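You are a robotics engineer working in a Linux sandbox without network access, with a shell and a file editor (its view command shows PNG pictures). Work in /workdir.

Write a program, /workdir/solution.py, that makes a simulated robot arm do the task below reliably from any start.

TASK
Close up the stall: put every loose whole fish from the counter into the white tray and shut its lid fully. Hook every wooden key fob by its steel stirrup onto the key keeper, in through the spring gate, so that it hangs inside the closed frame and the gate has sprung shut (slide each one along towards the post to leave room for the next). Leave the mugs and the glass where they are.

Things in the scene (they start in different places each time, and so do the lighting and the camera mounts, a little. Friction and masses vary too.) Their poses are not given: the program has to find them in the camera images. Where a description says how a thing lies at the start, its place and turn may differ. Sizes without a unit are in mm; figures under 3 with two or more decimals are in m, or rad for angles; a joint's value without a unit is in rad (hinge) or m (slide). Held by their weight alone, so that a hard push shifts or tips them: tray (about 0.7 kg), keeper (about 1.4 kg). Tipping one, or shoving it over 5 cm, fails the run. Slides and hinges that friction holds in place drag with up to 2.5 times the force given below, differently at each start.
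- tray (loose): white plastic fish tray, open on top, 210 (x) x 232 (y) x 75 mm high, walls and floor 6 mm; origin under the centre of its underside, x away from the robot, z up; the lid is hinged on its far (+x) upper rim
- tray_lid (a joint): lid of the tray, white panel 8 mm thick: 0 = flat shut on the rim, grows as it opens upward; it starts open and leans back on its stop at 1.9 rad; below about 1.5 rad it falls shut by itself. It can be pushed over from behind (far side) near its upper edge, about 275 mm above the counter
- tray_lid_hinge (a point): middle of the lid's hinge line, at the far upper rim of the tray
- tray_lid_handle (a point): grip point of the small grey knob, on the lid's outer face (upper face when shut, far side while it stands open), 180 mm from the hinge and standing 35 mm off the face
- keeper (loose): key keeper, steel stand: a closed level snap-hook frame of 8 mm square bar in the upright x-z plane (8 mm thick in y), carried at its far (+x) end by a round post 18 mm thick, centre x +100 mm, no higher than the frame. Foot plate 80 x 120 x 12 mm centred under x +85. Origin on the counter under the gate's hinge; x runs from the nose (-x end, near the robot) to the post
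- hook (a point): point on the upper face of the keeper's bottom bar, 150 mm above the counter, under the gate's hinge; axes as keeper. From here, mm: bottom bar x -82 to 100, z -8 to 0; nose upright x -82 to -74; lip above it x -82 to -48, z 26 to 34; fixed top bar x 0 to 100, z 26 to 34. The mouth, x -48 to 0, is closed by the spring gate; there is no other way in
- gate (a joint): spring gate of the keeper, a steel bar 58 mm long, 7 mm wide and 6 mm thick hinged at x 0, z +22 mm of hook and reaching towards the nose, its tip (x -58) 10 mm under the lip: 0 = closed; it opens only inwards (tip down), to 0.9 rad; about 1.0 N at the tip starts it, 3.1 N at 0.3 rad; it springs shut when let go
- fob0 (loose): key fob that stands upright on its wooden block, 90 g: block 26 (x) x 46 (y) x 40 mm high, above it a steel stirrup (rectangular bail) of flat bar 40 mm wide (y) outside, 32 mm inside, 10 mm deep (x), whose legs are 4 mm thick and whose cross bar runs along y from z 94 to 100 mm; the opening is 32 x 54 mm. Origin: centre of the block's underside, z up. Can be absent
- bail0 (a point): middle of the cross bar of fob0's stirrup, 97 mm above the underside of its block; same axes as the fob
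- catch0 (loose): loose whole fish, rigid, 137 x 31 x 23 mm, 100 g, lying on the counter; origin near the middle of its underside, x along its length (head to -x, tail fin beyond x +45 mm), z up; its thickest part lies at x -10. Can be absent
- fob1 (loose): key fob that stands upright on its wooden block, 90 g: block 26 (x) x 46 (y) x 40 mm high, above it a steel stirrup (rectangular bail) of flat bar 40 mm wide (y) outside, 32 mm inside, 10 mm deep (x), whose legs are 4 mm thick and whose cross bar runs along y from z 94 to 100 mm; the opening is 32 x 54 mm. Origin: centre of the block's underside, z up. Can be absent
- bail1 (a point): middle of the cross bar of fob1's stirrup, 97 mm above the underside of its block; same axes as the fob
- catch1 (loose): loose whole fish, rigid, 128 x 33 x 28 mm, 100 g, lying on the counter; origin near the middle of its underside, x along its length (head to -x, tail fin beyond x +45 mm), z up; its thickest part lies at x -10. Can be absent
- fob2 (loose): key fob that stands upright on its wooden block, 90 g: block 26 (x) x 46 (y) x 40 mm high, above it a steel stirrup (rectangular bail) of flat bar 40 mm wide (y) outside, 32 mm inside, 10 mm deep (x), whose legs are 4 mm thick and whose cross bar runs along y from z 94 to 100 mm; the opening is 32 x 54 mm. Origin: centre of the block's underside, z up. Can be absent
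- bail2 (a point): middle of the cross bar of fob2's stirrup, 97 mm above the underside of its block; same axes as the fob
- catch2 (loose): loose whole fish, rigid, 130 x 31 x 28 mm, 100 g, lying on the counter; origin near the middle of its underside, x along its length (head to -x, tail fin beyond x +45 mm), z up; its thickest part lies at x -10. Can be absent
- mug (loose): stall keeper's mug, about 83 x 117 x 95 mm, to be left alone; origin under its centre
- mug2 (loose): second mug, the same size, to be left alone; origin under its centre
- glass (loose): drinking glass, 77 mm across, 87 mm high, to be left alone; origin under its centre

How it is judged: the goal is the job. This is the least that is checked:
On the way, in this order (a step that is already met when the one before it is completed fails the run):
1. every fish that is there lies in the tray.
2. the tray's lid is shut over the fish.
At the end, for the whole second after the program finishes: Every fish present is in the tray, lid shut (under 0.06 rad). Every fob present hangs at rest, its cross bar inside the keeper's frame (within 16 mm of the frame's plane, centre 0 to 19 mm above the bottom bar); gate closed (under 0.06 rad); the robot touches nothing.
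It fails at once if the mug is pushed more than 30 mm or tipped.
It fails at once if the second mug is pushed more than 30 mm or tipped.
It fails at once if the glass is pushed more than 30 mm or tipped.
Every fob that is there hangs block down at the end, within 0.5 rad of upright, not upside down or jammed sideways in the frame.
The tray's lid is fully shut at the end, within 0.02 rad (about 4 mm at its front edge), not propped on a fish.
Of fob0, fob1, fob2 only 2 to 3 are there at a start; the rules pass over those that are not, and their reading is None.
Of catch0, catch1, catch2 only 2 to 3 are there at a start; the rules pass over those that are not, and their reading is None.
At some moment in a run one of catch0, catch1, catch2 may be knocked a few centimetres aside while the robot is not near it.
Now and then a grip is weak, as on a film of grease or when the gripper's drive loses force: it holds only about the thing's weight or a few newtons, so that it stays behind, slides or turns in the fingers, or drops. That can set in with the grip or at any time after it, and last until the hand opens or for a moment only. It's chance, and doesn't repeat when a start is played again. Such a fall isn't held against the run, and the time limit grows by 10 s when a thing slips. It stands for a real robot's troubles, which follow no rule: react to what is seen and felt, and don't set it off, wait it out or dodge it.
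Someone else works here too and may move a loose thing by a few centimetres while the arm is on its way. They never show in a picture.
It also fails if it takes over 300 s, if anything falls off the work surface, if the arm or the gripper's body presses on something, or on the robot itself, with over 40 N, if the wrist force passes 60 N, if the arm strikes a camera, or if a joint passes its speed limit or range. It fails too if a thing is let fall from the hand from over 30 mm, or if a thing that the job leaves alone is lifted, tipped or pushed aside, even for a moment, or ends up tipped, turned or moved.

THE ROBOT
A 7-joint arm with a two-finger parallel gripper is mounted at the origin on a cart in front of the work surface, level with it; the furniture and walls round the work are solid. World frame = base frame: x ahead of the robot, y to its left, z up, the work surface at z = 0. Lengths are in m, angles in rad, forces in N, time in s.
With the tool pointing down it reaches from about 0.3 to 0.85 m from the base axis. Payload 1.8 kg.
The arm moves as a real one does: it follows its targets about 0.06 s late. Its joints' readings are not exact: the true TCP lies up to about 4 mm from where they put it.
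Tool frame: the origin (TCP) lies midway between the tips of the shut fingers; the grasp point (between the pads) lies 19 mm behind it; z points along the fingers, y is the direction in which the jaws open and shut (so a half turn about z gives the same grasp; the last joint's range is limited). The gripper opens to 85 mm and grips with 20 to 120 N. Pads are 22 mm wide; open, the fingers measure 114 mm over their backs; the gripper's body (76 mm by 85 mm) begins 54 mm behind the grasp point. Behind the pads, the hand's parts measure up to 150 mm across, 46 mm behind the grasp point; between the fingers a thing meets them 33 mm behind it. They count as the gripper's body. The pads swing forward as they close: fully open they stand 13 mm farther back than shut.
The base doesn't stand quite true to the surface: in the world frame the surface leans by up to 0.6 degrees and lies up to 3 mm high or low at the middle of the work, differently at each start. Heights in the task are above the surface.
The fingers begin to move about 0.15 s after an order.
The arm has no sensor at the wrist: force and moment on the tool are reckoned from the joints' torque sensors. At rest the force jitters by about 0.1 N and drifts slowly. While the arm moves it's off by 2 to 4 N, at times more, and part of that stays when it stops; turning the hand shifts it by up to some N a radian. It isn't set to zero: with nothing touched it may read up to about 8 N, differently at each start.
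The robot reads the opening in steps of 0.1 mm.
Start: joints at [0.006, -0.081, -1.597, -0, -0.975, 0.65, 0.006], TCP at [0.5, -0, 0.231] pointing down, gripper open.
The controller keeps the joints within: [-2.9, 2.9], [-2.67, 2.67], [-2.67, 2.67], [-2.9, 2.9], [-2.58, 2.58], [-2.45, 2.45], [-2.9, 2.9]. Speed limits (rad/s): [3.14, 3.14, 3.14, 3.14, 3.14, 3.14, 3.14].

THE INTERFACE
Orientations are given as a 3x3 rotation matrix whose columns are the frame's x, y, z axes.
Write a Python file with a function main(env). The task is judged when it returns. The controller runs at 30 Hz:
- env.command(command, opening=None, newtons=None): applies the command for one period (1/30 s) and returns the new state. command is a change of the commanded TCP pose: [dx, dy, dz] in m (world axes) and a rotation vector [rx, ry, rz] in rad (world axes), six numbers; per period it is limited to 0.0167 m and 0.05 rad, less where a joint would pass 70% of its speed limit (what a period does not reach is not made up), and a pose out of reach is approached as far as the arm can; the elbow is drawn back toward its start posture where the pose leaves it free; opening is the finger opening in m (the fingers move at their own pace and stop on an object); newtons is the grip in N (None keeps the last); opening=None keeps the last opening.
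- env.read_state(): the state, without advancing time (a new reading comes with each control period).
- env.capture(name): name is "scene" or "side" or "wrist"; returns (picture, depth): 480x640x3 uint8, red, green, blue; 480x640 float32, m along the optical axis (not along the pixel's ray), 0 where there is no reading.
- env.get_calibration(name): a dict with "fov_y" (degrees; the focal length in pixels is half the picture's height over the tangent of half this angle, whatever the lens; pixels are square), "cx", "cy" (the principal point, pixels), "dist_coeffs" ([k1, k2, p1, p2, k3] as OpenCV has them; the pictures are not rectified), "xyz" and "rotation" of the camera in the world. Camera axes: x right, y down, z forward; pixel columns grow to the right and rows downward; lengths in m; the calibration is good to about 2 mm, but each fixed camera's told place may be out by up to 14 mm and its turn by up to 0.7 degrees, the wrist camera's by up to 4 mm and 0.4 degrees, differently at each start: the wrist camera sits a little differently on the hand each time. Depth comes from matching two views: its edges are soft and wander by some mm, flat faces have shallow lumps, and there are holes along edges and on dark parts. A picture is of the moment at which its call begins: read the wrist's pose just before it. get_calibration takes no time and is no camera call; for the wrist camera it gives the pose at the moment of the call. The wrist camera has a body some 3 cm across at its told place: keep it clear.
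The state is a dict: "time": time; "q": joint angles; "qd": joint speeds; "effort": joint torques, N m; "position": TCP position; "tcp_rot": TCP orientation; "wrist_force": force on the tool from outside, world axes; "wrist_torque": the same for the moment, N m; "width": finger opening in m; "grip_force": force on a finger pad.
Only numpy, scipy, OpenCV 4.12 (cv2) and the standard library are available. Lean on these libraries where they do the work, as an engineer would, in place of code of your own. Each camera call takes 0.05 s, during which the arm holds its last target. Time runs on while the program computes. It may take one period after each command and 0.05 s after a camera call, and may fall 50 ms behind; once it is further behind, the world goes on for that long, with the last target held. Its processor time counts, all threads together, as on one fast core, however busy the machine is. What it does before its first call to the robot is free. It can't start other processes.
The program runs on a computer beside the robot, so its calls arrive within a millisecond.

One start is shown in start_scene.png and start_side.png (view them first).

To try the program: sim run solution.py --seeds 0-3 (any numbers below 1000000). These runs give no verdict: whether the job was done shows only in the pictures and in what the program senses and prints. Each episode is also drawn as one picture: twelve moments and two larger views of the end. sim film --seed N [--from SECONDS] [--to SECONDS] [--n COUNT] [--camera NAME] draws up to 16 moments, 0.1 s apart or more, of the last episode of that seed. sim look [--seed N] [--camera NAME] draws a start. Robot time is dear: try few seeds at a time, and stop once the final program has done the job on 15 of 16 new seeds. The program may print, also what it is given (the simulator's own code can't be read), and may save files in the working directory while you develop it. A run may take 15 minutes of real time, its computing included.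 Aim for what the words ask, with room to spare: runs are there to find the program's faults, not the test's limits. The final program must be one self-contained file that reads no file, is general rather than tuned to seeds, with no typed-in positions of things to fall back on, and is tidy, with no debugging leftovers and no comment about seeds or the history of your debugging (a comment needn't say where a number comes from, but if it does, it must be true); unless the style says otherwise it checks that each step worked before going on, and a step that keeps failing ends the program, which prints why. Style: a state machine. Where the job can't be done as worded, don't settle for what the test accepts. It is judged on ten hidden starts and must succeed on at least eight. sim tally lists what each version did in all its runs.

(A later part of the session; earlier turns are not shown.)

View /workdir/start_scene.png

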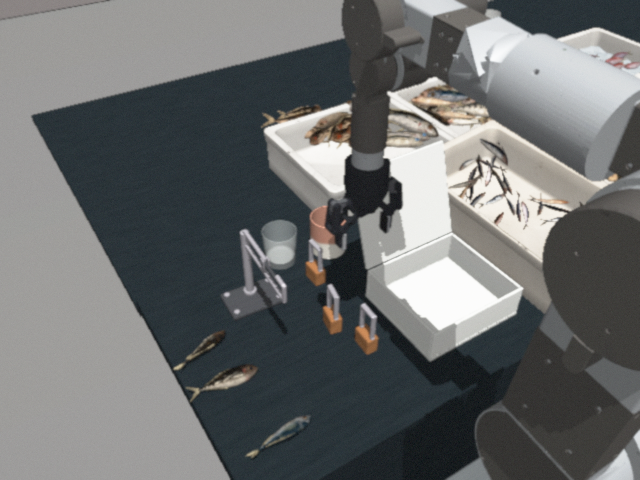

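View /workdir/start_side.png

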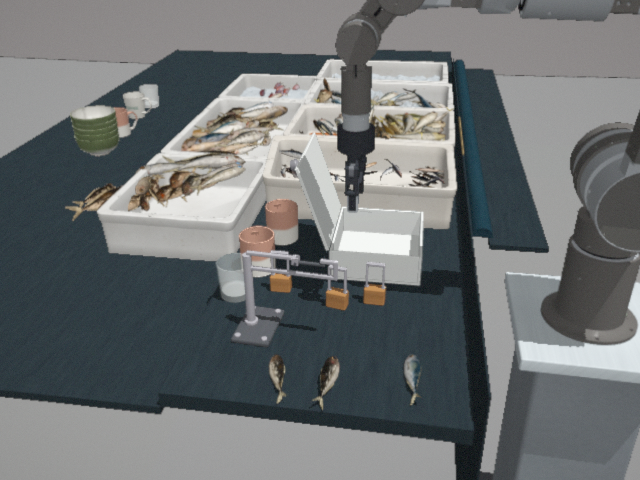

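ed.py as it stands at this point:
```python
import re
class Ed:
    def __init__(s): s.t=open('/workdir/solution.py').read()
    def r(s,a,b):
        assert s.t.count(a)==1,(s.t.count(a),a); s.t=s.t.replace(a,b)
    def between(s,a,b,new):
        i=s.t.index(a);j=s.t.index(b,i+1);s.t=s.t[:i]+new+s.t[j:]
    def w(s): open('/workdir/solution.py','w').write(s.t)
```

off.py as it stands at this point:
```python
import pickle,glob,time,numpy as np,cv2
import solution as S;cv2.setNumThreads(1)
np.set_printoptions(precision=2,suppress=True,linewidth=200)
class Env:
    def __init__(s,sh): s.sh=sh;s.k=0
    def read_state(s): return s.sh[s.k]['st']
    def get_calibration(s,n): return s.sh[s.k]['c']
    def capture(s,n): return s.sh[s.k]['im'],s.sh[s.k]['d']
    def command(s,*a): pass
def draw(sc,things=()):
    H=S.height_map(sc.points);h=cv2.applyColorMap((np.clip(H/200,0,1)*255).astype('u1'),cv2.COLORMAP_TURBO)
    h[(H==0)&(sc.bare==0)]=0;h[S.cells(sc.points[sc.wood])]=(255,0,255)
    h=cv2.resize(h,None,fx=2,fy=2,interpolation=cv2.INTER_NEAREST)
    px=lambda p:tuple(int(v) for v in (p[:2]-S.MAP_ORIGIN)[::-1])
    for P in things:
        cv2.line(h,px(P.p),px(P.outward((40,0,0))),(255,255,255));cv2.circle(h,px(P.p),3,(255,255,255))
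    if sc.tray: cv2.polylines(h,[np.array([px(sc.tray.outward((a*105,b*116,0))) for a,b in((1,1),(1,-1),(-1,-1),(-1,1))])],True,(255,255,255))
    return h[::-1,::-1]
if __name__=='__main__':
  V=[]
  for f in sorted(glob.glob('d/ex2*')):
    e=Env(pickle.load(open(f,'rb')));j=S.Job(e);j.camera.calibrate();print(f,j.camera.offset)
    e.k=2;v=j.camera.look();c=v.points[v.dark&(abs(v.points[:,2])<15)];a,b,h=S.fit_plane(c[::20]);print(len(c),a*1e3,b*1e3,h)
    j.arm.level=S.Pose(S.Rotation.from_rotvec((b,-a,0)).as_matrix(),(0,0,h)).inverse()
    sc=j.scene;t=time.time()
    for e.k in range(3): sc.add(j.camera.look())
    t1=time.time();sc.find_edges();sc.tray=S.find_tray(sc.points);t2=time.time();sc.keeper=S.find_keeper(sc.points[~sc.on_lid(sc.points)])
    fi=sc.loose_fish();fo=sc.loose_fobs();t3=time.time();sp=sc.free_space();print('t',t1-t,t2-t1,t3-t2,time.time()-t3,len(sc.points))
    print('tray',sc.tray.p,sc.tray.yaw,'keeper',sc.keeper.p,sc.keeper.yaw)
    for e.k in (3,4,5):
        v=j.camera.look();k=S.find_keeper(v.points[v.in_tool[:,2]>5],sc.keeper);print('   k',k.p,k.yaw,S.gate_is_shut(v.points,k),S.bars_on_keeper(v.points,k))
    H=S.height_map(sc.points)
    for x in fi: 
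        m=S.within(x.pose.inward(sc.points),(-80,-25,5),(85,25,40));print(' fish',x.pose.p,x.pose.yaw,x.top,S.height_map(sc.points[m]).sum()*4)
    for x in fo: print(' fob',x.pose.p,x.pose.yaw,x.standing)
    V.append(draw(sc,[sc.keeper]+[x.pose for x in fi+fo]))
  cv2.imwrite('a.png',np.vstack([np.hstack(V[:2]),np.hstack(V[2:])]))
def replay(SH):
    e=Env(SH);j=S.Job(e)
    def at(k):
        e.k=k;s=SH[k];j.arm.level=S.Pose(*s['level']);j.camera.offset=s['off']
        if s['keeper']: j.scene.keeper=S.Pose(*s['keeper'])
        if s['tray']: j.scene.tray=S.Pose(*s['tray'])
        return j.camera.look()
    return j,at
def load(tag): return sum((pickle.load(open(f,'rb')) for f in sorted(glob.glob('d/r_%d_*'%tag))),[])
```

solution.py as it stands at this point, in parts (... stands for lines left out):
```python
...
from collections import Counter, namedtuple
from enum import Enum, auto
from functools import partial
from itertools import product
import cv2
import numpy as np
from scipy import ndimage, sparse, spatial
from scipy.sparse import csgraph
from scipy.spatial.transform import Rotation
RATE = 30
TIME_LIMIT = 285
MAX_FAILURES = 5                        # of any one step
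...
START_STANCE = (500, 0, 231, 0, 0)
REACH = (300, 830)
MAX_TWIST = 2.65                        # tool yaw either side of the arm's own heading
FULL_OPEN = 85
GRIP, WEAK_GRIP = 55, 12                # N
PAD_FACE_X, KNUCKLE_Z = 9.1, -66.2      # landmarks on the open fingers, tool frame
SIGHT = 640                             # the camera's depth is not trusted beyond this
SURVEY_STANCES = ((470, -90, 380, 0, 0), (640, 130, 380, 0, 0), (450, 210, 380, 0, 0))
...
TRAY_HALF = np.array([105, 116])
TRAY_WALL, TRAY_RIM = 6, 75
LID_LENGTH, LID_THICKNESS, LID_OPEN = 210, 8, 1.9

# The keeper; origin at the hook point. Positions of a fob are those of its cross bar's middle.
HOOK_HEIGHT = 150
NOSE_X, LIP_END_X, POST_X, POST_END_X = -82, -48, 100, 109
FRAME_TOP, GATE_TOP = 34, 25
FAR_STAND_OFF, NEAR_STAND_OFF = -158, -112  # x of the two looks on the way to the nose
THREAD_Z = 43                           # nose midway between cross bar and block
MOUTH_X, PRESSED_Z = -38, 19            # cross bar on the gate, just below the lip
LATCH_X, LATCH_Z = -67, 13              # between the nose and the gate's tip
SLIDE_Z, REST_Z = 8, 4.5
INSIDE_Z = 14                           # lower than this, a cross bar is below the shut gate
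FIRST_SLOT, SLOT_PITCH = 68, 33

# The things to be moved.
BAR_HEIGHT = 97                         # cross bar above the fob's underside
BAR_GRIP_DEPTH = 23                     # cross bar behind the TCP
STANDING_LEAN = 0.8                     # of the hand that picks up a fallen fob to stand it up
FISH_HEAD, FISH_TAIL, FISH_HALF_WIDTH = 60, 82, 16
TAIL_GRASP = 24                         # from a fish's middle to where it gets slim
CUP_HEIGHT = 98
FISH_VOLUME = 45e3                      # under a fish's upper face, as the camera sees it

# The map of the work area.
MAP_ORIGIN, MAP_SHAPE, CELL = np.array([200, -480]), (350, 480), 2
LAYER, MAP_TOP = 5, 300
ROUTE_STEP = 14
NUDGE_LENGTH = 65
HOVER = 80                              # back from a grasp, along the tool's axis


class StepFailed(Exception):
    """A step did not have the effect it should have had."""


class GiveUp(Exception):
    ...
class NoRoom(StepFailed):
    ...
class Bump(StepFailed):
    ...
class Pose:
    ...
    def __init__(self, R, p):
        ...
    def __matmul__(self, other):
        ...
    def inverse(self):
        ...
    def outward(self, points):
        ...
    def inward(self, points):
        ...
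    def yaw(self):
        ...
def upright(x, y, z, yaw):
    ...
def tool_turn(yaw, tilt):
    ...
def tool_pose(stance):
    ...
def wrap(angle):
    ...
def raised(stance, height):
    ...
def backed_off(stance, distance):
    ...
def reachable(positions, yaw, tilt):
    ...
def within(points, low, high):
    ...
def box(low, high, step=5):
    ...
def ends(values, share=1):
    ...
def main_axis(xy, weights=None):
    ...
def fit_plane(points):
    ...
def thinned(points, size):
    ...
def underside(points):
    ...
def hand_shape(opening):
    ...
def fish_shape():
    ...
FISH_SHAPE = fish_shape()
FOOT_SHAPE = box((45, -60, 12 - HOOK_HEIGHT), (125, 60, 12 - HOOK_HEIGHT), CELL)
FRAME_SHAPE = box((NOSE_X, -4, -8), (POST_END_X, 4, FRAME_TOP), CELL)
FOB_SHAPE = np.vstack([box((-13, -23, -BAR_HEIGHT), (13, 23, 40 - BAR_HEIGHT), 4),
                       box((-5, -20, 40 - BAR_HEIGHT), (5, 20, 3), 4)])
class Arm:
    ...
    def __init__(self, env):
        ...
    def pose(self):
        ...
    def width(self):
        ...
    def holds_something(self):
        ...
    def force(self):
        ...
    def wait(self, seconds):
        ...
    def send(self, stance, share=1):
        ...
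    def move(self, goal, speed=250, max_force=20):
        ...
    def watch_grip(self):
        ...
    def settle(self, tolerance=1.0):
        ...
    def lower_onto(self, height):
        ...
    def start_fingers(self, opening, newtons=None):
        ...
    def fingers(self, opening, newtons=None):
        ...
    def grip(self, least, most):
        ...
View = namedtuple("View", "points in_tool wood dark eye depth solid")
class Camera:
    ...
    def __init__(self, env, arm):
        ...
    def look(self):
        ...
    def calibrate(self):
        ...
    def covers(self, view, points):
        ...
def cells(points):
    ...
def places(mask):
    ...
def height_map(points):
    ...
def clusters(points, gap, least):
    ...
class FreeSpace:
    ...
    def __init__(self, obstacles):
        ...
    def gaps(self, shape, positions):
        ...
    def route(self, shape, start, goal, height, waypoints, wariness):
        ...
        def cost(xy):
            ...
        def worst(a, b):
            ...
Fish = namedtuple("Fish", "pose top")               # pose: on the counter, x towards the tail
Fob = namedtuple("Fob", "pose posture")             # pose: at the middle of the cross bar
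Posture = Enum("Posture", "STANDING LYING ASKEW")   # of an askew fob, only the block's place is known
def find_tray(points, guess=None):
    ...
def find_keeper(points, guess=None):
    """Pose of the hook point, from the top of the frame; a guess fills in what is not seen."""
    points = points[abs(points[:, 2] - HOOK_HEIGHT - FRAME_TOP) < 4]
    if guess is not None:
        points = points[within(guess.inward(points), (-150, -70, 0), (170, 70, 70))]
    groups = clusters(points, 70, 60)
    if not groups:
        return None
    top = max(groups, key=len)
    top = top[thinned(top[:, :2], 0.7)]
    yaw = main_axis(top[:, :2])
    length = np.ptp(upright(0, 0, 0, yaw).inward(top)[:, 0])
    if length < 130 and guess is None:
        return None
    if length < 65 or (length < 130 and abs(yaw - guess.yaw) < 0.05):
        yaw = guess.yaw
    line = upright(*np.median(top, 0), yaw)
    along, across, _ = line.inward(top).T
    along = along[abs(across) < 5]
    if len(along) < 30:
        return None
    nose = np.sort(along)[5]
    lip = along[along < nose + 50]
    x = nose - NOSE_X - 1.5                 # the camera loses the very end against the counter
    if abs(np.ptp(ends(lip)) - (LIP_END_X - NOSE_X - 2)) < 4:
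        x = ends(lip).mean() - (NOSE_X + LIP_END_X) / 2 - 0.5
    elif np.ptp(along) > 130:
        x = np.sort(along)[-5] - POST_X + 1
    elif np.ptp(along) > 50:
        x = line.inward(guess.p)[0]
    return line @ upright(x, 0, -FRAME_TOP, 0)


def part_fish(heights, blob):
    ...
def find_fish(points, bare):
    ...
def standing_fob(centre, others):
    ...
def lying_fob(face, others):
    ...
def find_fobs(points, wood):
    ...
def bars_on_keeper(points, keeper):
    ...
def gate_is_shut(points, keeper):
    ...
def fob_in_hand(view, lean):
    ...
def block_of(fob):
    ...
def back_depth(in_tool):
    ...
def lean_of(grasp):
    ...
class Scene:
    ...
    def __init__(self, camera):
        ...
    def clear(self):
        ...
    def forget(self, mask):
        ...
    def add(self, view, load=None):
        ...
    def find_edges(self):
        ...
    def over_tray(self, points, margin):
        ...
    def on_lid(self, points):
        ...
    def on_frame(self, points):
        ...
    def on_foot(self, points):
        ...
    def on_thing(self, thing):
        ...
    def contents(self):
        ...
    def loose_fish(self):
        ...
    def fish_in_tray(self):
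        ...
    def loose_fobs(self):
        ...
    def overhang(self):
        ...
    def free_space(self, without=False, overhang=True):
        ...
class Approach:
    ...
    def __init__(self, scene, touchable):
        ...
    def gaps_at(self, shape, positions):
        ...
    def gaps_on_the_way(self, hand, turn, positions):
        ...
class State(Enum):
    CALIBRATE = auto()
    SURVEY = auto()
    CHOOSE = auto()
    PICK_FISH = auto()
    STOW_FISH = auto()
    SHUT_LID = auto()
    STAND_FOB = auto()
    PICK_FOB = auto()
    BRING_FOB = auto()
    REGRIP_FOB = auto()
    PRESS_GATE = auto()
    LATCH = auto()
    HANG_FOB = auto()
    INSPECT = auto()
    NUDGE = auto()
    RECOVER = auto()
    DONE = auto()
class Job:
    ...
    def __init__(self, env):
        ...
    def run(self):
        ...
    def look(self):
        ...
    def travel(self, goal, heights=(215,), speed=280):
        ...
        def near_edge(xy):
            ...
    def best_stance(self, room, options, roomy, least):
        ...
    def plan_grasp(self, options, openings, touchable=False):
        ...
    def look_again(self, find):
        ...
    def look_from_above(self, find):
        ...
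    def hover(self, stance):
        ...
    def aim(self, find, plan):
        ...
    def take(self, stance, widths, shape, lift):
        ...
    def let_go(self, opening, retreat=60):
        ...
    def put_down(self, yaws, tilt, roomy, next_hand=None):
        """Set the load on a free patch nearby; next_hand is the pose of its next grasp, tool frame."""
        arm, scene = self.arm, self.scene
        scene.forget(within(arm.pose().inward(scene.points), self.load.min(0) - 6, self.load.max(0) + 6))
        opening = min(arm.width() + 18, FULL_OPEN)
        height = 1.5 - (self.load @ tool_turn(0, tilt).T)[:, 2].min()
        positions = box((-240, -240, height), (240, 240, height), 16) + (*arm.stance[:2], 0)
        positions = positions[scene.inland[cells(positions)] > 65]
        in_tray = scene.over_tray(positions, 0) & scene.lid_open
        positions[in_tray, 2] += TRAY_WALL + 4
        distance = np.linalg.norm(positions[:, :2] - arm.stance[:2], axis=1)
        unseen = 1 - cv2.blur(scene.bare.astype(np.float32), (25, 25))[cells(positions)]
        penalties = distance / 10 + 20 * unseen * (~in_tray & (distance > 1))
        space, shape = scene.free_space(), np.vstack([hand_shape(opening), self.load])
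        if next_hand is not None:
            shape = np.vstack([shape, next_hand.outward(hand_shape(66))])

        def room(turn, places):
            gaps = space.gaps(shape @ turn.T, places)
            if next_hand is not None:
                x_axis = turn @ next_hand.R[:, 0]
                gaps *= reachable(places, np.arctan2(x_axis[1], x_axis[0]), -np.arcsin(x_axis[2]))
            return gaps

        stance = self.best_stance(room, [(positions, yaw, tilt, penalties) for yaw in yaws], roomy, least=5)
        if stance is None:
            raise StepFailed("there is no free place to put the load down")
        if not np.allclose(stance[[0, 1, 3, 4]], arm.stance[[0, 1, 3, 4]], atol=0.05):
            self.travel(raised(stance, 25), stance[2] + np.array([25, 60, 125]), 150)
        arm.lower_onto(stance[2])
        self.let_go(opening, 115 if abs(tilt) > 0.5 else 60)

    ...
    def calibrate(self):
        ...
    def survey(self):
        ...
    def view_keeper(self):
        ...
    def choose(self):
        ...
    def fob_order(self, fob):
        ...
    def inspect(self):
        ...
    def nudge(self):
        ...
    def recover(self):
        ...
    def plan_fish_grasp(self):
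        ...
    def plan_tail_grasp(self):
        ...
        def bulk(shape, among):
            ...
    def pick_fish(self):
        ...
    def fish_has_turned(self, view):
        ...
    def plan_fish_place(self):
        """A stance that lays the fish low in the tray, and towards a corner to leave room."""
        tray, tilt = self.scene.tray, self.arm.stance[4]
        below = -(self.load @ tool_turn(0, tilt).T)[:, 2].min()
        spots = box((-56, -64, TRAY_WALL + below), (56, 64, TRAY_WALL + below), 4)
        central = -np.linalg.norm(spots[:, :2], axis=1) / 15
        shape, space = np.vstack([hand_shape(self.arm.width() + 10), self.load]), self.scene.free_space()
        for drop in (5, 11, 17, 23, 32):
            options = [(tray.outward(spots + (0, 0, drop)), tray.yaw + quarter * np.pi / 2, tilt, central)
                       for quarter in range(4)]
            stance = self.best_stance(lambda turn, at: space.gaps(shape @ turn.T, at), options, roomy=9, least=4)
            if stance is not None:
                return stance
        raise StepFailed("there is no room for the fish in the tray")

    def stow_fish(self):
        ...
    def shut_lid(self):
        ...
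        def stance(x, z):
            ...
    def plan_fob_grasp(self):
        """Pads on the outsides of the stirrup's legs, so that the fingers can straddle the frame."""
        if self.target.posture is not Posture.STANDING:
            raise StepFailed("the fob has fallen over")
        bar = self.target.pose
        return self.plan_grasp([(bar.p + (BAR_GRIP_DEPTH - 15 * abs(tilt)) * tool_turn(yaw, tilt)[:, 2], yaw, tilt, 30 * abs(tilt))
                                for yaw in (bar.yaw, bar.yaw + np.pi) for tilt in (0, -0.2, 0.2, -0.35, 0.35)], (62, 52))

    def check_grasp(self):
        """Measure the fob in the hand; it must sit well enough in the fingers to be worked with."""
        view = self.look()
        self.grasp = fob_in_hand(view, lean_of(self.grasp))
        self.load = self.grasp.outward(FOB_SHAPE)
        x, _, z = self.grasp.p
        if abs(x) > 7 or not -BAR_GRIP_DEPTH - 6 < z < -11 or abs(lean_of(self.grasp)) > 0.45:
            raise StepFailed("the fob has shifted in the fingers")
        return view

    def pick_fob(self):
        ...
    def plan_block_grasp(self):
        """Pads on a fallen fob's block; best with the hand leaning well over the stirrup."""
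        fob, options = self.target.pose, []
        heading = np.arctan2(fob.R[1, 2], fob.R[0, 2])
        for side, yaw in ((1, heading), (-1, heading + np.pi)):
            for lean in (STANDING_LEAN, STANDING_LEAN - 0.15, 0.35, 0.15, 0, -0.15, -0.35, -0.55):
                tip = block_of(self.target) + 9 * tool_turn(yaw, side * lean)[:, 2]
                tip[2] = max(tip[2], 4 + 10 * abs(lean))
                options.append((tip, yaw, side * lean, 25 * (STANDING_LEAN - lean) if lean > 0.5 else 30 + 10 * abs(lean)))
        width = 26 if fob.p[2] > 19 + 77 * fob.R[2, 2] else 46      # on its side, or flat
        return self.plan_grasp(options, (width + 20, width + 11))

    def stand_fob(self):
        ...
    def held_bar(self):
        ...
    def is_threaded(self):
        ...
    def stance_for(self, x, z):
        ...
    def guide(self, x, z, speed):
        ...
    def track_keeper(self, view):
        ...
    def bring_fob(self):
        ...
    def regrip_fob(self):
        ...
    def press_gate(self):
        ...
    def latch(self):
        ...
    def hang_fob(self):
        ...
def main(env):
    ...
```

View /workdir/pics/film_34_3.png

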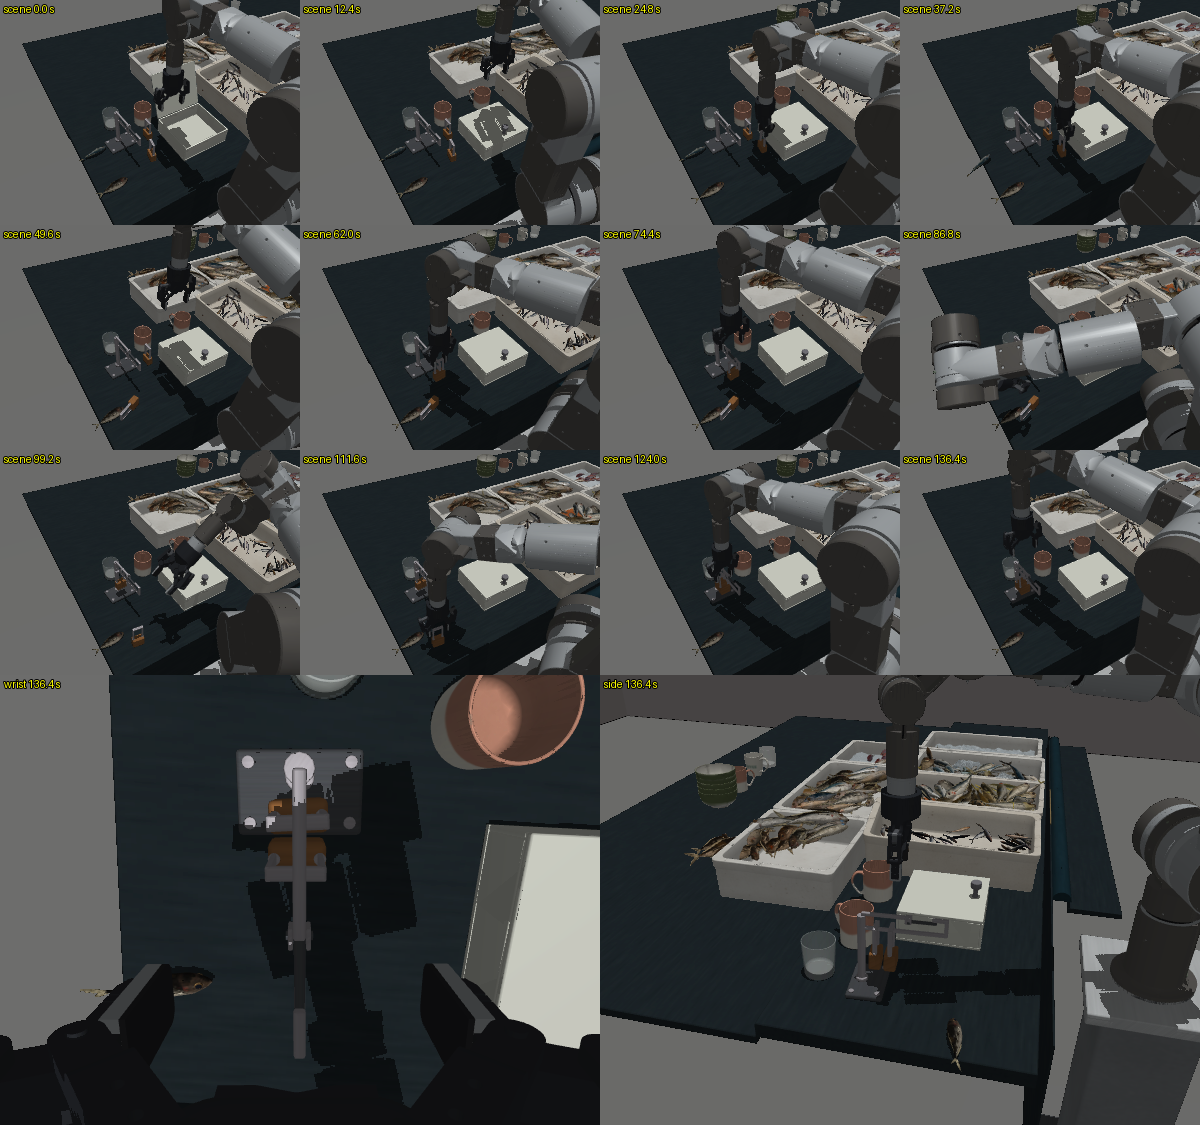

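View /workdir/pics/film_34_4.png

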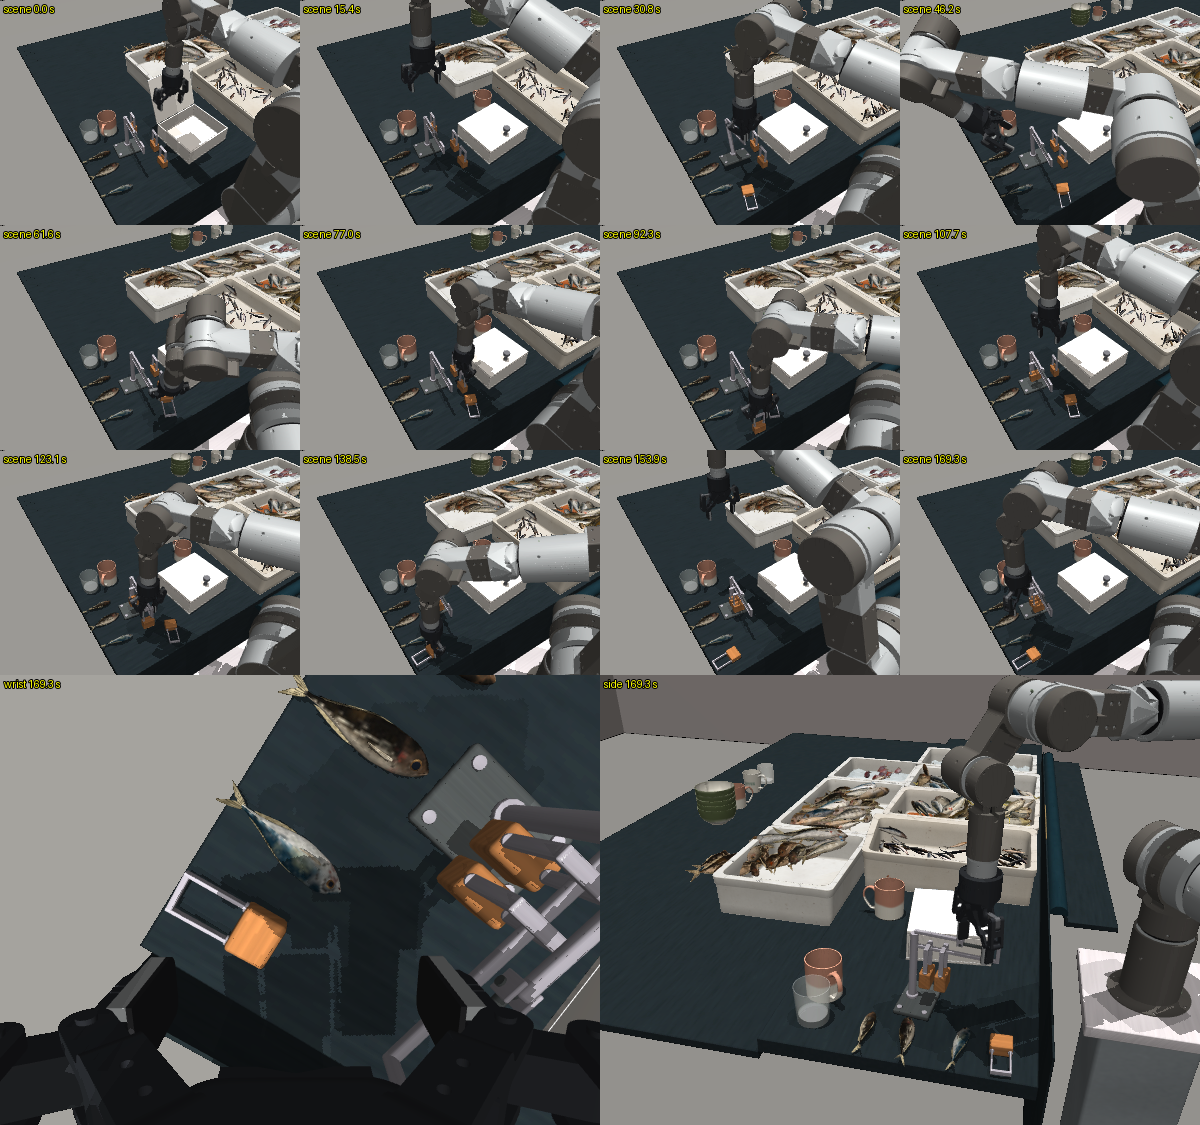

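```bash
cd /workdir && cp solution.py keep/pre_tidy.py && python3 - <<'E'
from ed import *
e=Ed()
e.r('''FAR_STAND_OFF, NEAR_STAND_OFF = -158, -112  # x of the two looks on the way to the nose
''','''FAR_STAND_OFF = -158                    # x of the first look on the way to the nose
NEAR_STAND_OFF = -112                   # x of the second
''')
e.r('''CUP_HEIGHT = 98
''','''CUP_HEIGHT = 98                         # no mug or glass is taller
''')
e.r('''ROUTE_STEP = 14
NUDGE_LENGTH = 65
''','''ROUTE_STEP = 14                         # between the waypoints of a carry
NUDGE_LENGTH = 65                       # of a push that frees a hemmed-in thing
''')
e.r('''    elif np.ptp(along) > 50:
''','''    elif np.ptp(along) > 50 and guess is not None:
''')
e.r('''        def room(turn, places):
            gaps = space.gaps(shape @ turn.T, places)
''','''        def room(turn, at):
            gaps = space.gaps(shape @ turn.T, at)
''')
e.r("gaps *= reachable(places, np","gaps *= reachable(at, np")
e.r('''        positions = positions[scene.inland[cells(positions)] > 65]
''','''        positions = positions[scene.inland[cells(positions)] > 65]
        if not len(positions):
            raise StepFailed("there is no counter under the load")
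''')
e.r("for drop in (5, 11, 17, 23, 32):","for drop in (5, 11, 17, 23):")
e.between('''        bar = self.target.pose
        return self.plan_grasp([(bar.p''','''
    def check_grasp''','''        bar, options = self.target.pose, []
        for yaw, tilt in product((bar.yaw, bar.yaw + np.pi), (0, -0.2, 0.2, -0.35, 0.35)):
            tip = bar.p + (BAR_GRIP_DEPTH - 15 * abs(tilt)) * tool_turn(yaw, tilt)[:, 2]
            options.append((tip, yaw, tilt, 30 * abs(tilt)))
        return self.plan_grasp(options, (62, 52))
''')
e.r('''                options.append((tip, yaw, side * lean, 25 * (STANDING_LEAN - lean) if lean > 0.5 else 30 + 10 * abs(lean)))
''','''                penalty = 25 * (STANDING_LEAN - lean) if lean > 0.5 else 30 + 10 * abs(lean)
                options.append((tip, yaw, side * lean, penalty))
''')
e.w()
E
awk 'length>120' solution.py; python3 -m pyflakes solution.py 2>&1 | head; python3 -c "import solution"; grep -n -i "seed\|debug" solution.py; time sim run solution.py --seeds 100-103 > f1.txt; cat f1.txt
```

```text
seed 100: ran (114.92 s, 3.26 s of it while the program computed)
  peaks (forces smoothed over 0.04 s; joint_speed as a share of its limit): {'wrist_N': 6.28, 'joint_speed': 0.6}; upsets: ['catch2 knocked at 19.9 s']
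  printed:
    Done: 2 fish under the shut lid, 2 fobs on the keeper.
seed 101: ran (124.52 s, 3.45 s of it while the program computed)
  peaks (forces smoothed over 0.04 s; joint_speed as a share of its limit): {'wrist_N': 6.28, 'joint_speed': 0.44}; upsets: ['catch0 knocked at 39.2 s']
  printed:
    91 s, PRESS_GATE: the cross bar did not get below the lip
    Done: 2 fish under the shut lid, 2 fobs on the keeper.
seed 102: ran (110.16 s, 4.03 s of it while the program computed)
  peaks (forces smoothed over 0.04 s; joint_speed as a share of its limit): {'wrist_N': 4.36, 'joint_speed': 0.43}; upsets: ['catch0 was moved 26 mm at 7.9 s', 'catch2 knocked at 11.6 s']
  printed:
    Done: 2 fish under the shut lid, 2 fobs on the keeper.
seed 103: ran (144.09 s, 6.17 s of it while the program computed)
  peaks (forces smoothed over 0.04 s; joint_speed as a share of its limit): {'wrist_N': 4.77, 'joint_speed': 0.6}; upsets: ['catch0 was moved 18 mm at 7.7 s', 'catch1 knocked at 28.0 s']
  printed:
    13 s, STOW_FISH: the load slipped out of the fingers
    Done: 3 fish under the shut lid, 2 fobs on the keeper.
seed 100 drawn, picture: /workdir/pics/film_38_100.png
seed 101 drawn, picture: /workdir/pics/film_38_101.png
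seed 102 drawn, picture: /workdir/pics/film_38_102.png
seed 103 drawn, picture: /workdir/pics/film_38_103.png
4 run

real	7m4.966s
user	0m0.057s
sys	0m0.009s
```

View /workdir/pics/film_38_101.png

View /workdir/pics/film_38_103.png

```bash
cd /workdir && cat > ends.py <<'E'
import sys,cv2,numpy as np
fs=sys.argv[1:]
rows=[]
for f in fs:
    im=cv2.imread(f); a=cv2.resize(im[:225,:300],(400,300)); b=cv2.resize(im[675:],(800,300))
    r=np.hstack([a,b]); cv2.putText(r,f[-8:-4],(5,290),0,0.8,(0,255,255),2); rows.append(r)
cv2.imwrite('a.png',np.vstack(rows))
E
python3 ends.py pics/film_38_100.png pics/film_38_102.png; sim tally | tail -2; sim film --seed 101 --from 88 --to 104 --n 16 --camera wrist
```

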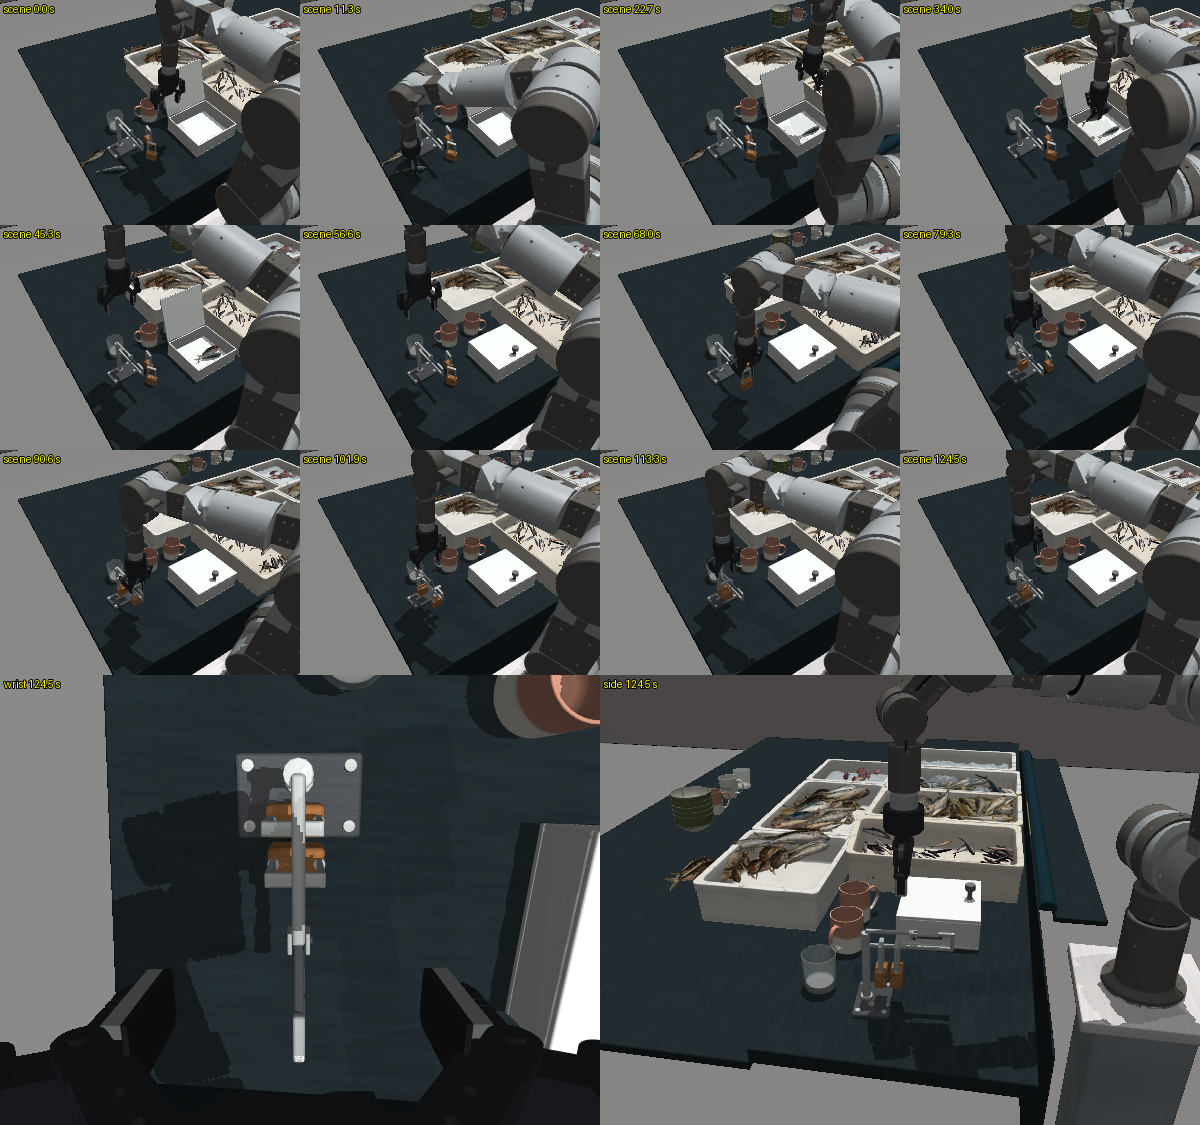

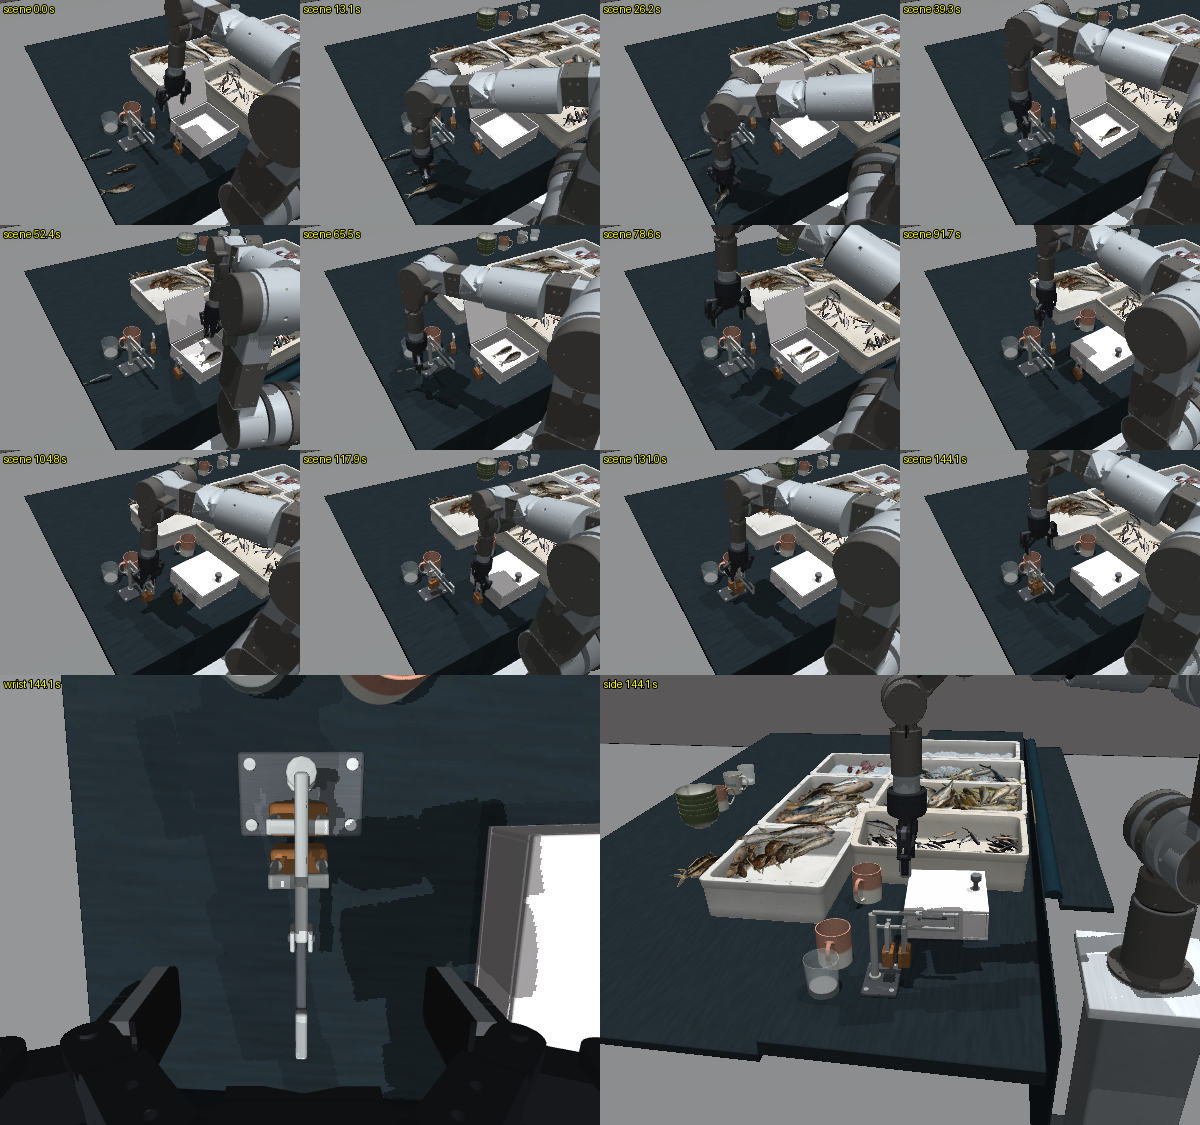

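```text
version 9, dev.py: 4 runs, on seeds 1,3-4,12; peak wrist force 16 N, highest fall 689 mm, largest shift of a thing to be left alone 0 mm
version 10, solution.py as it stands: 4 runs, on seeds 100-103; peak wrist force 6 N, highest fall 20 mm, largest shift of a thing to be left alone 0 mm
picture: /workdir/pics/part_5_101.png
```

View /workdir/a.png

View /workdir/pics/part_5_101.png

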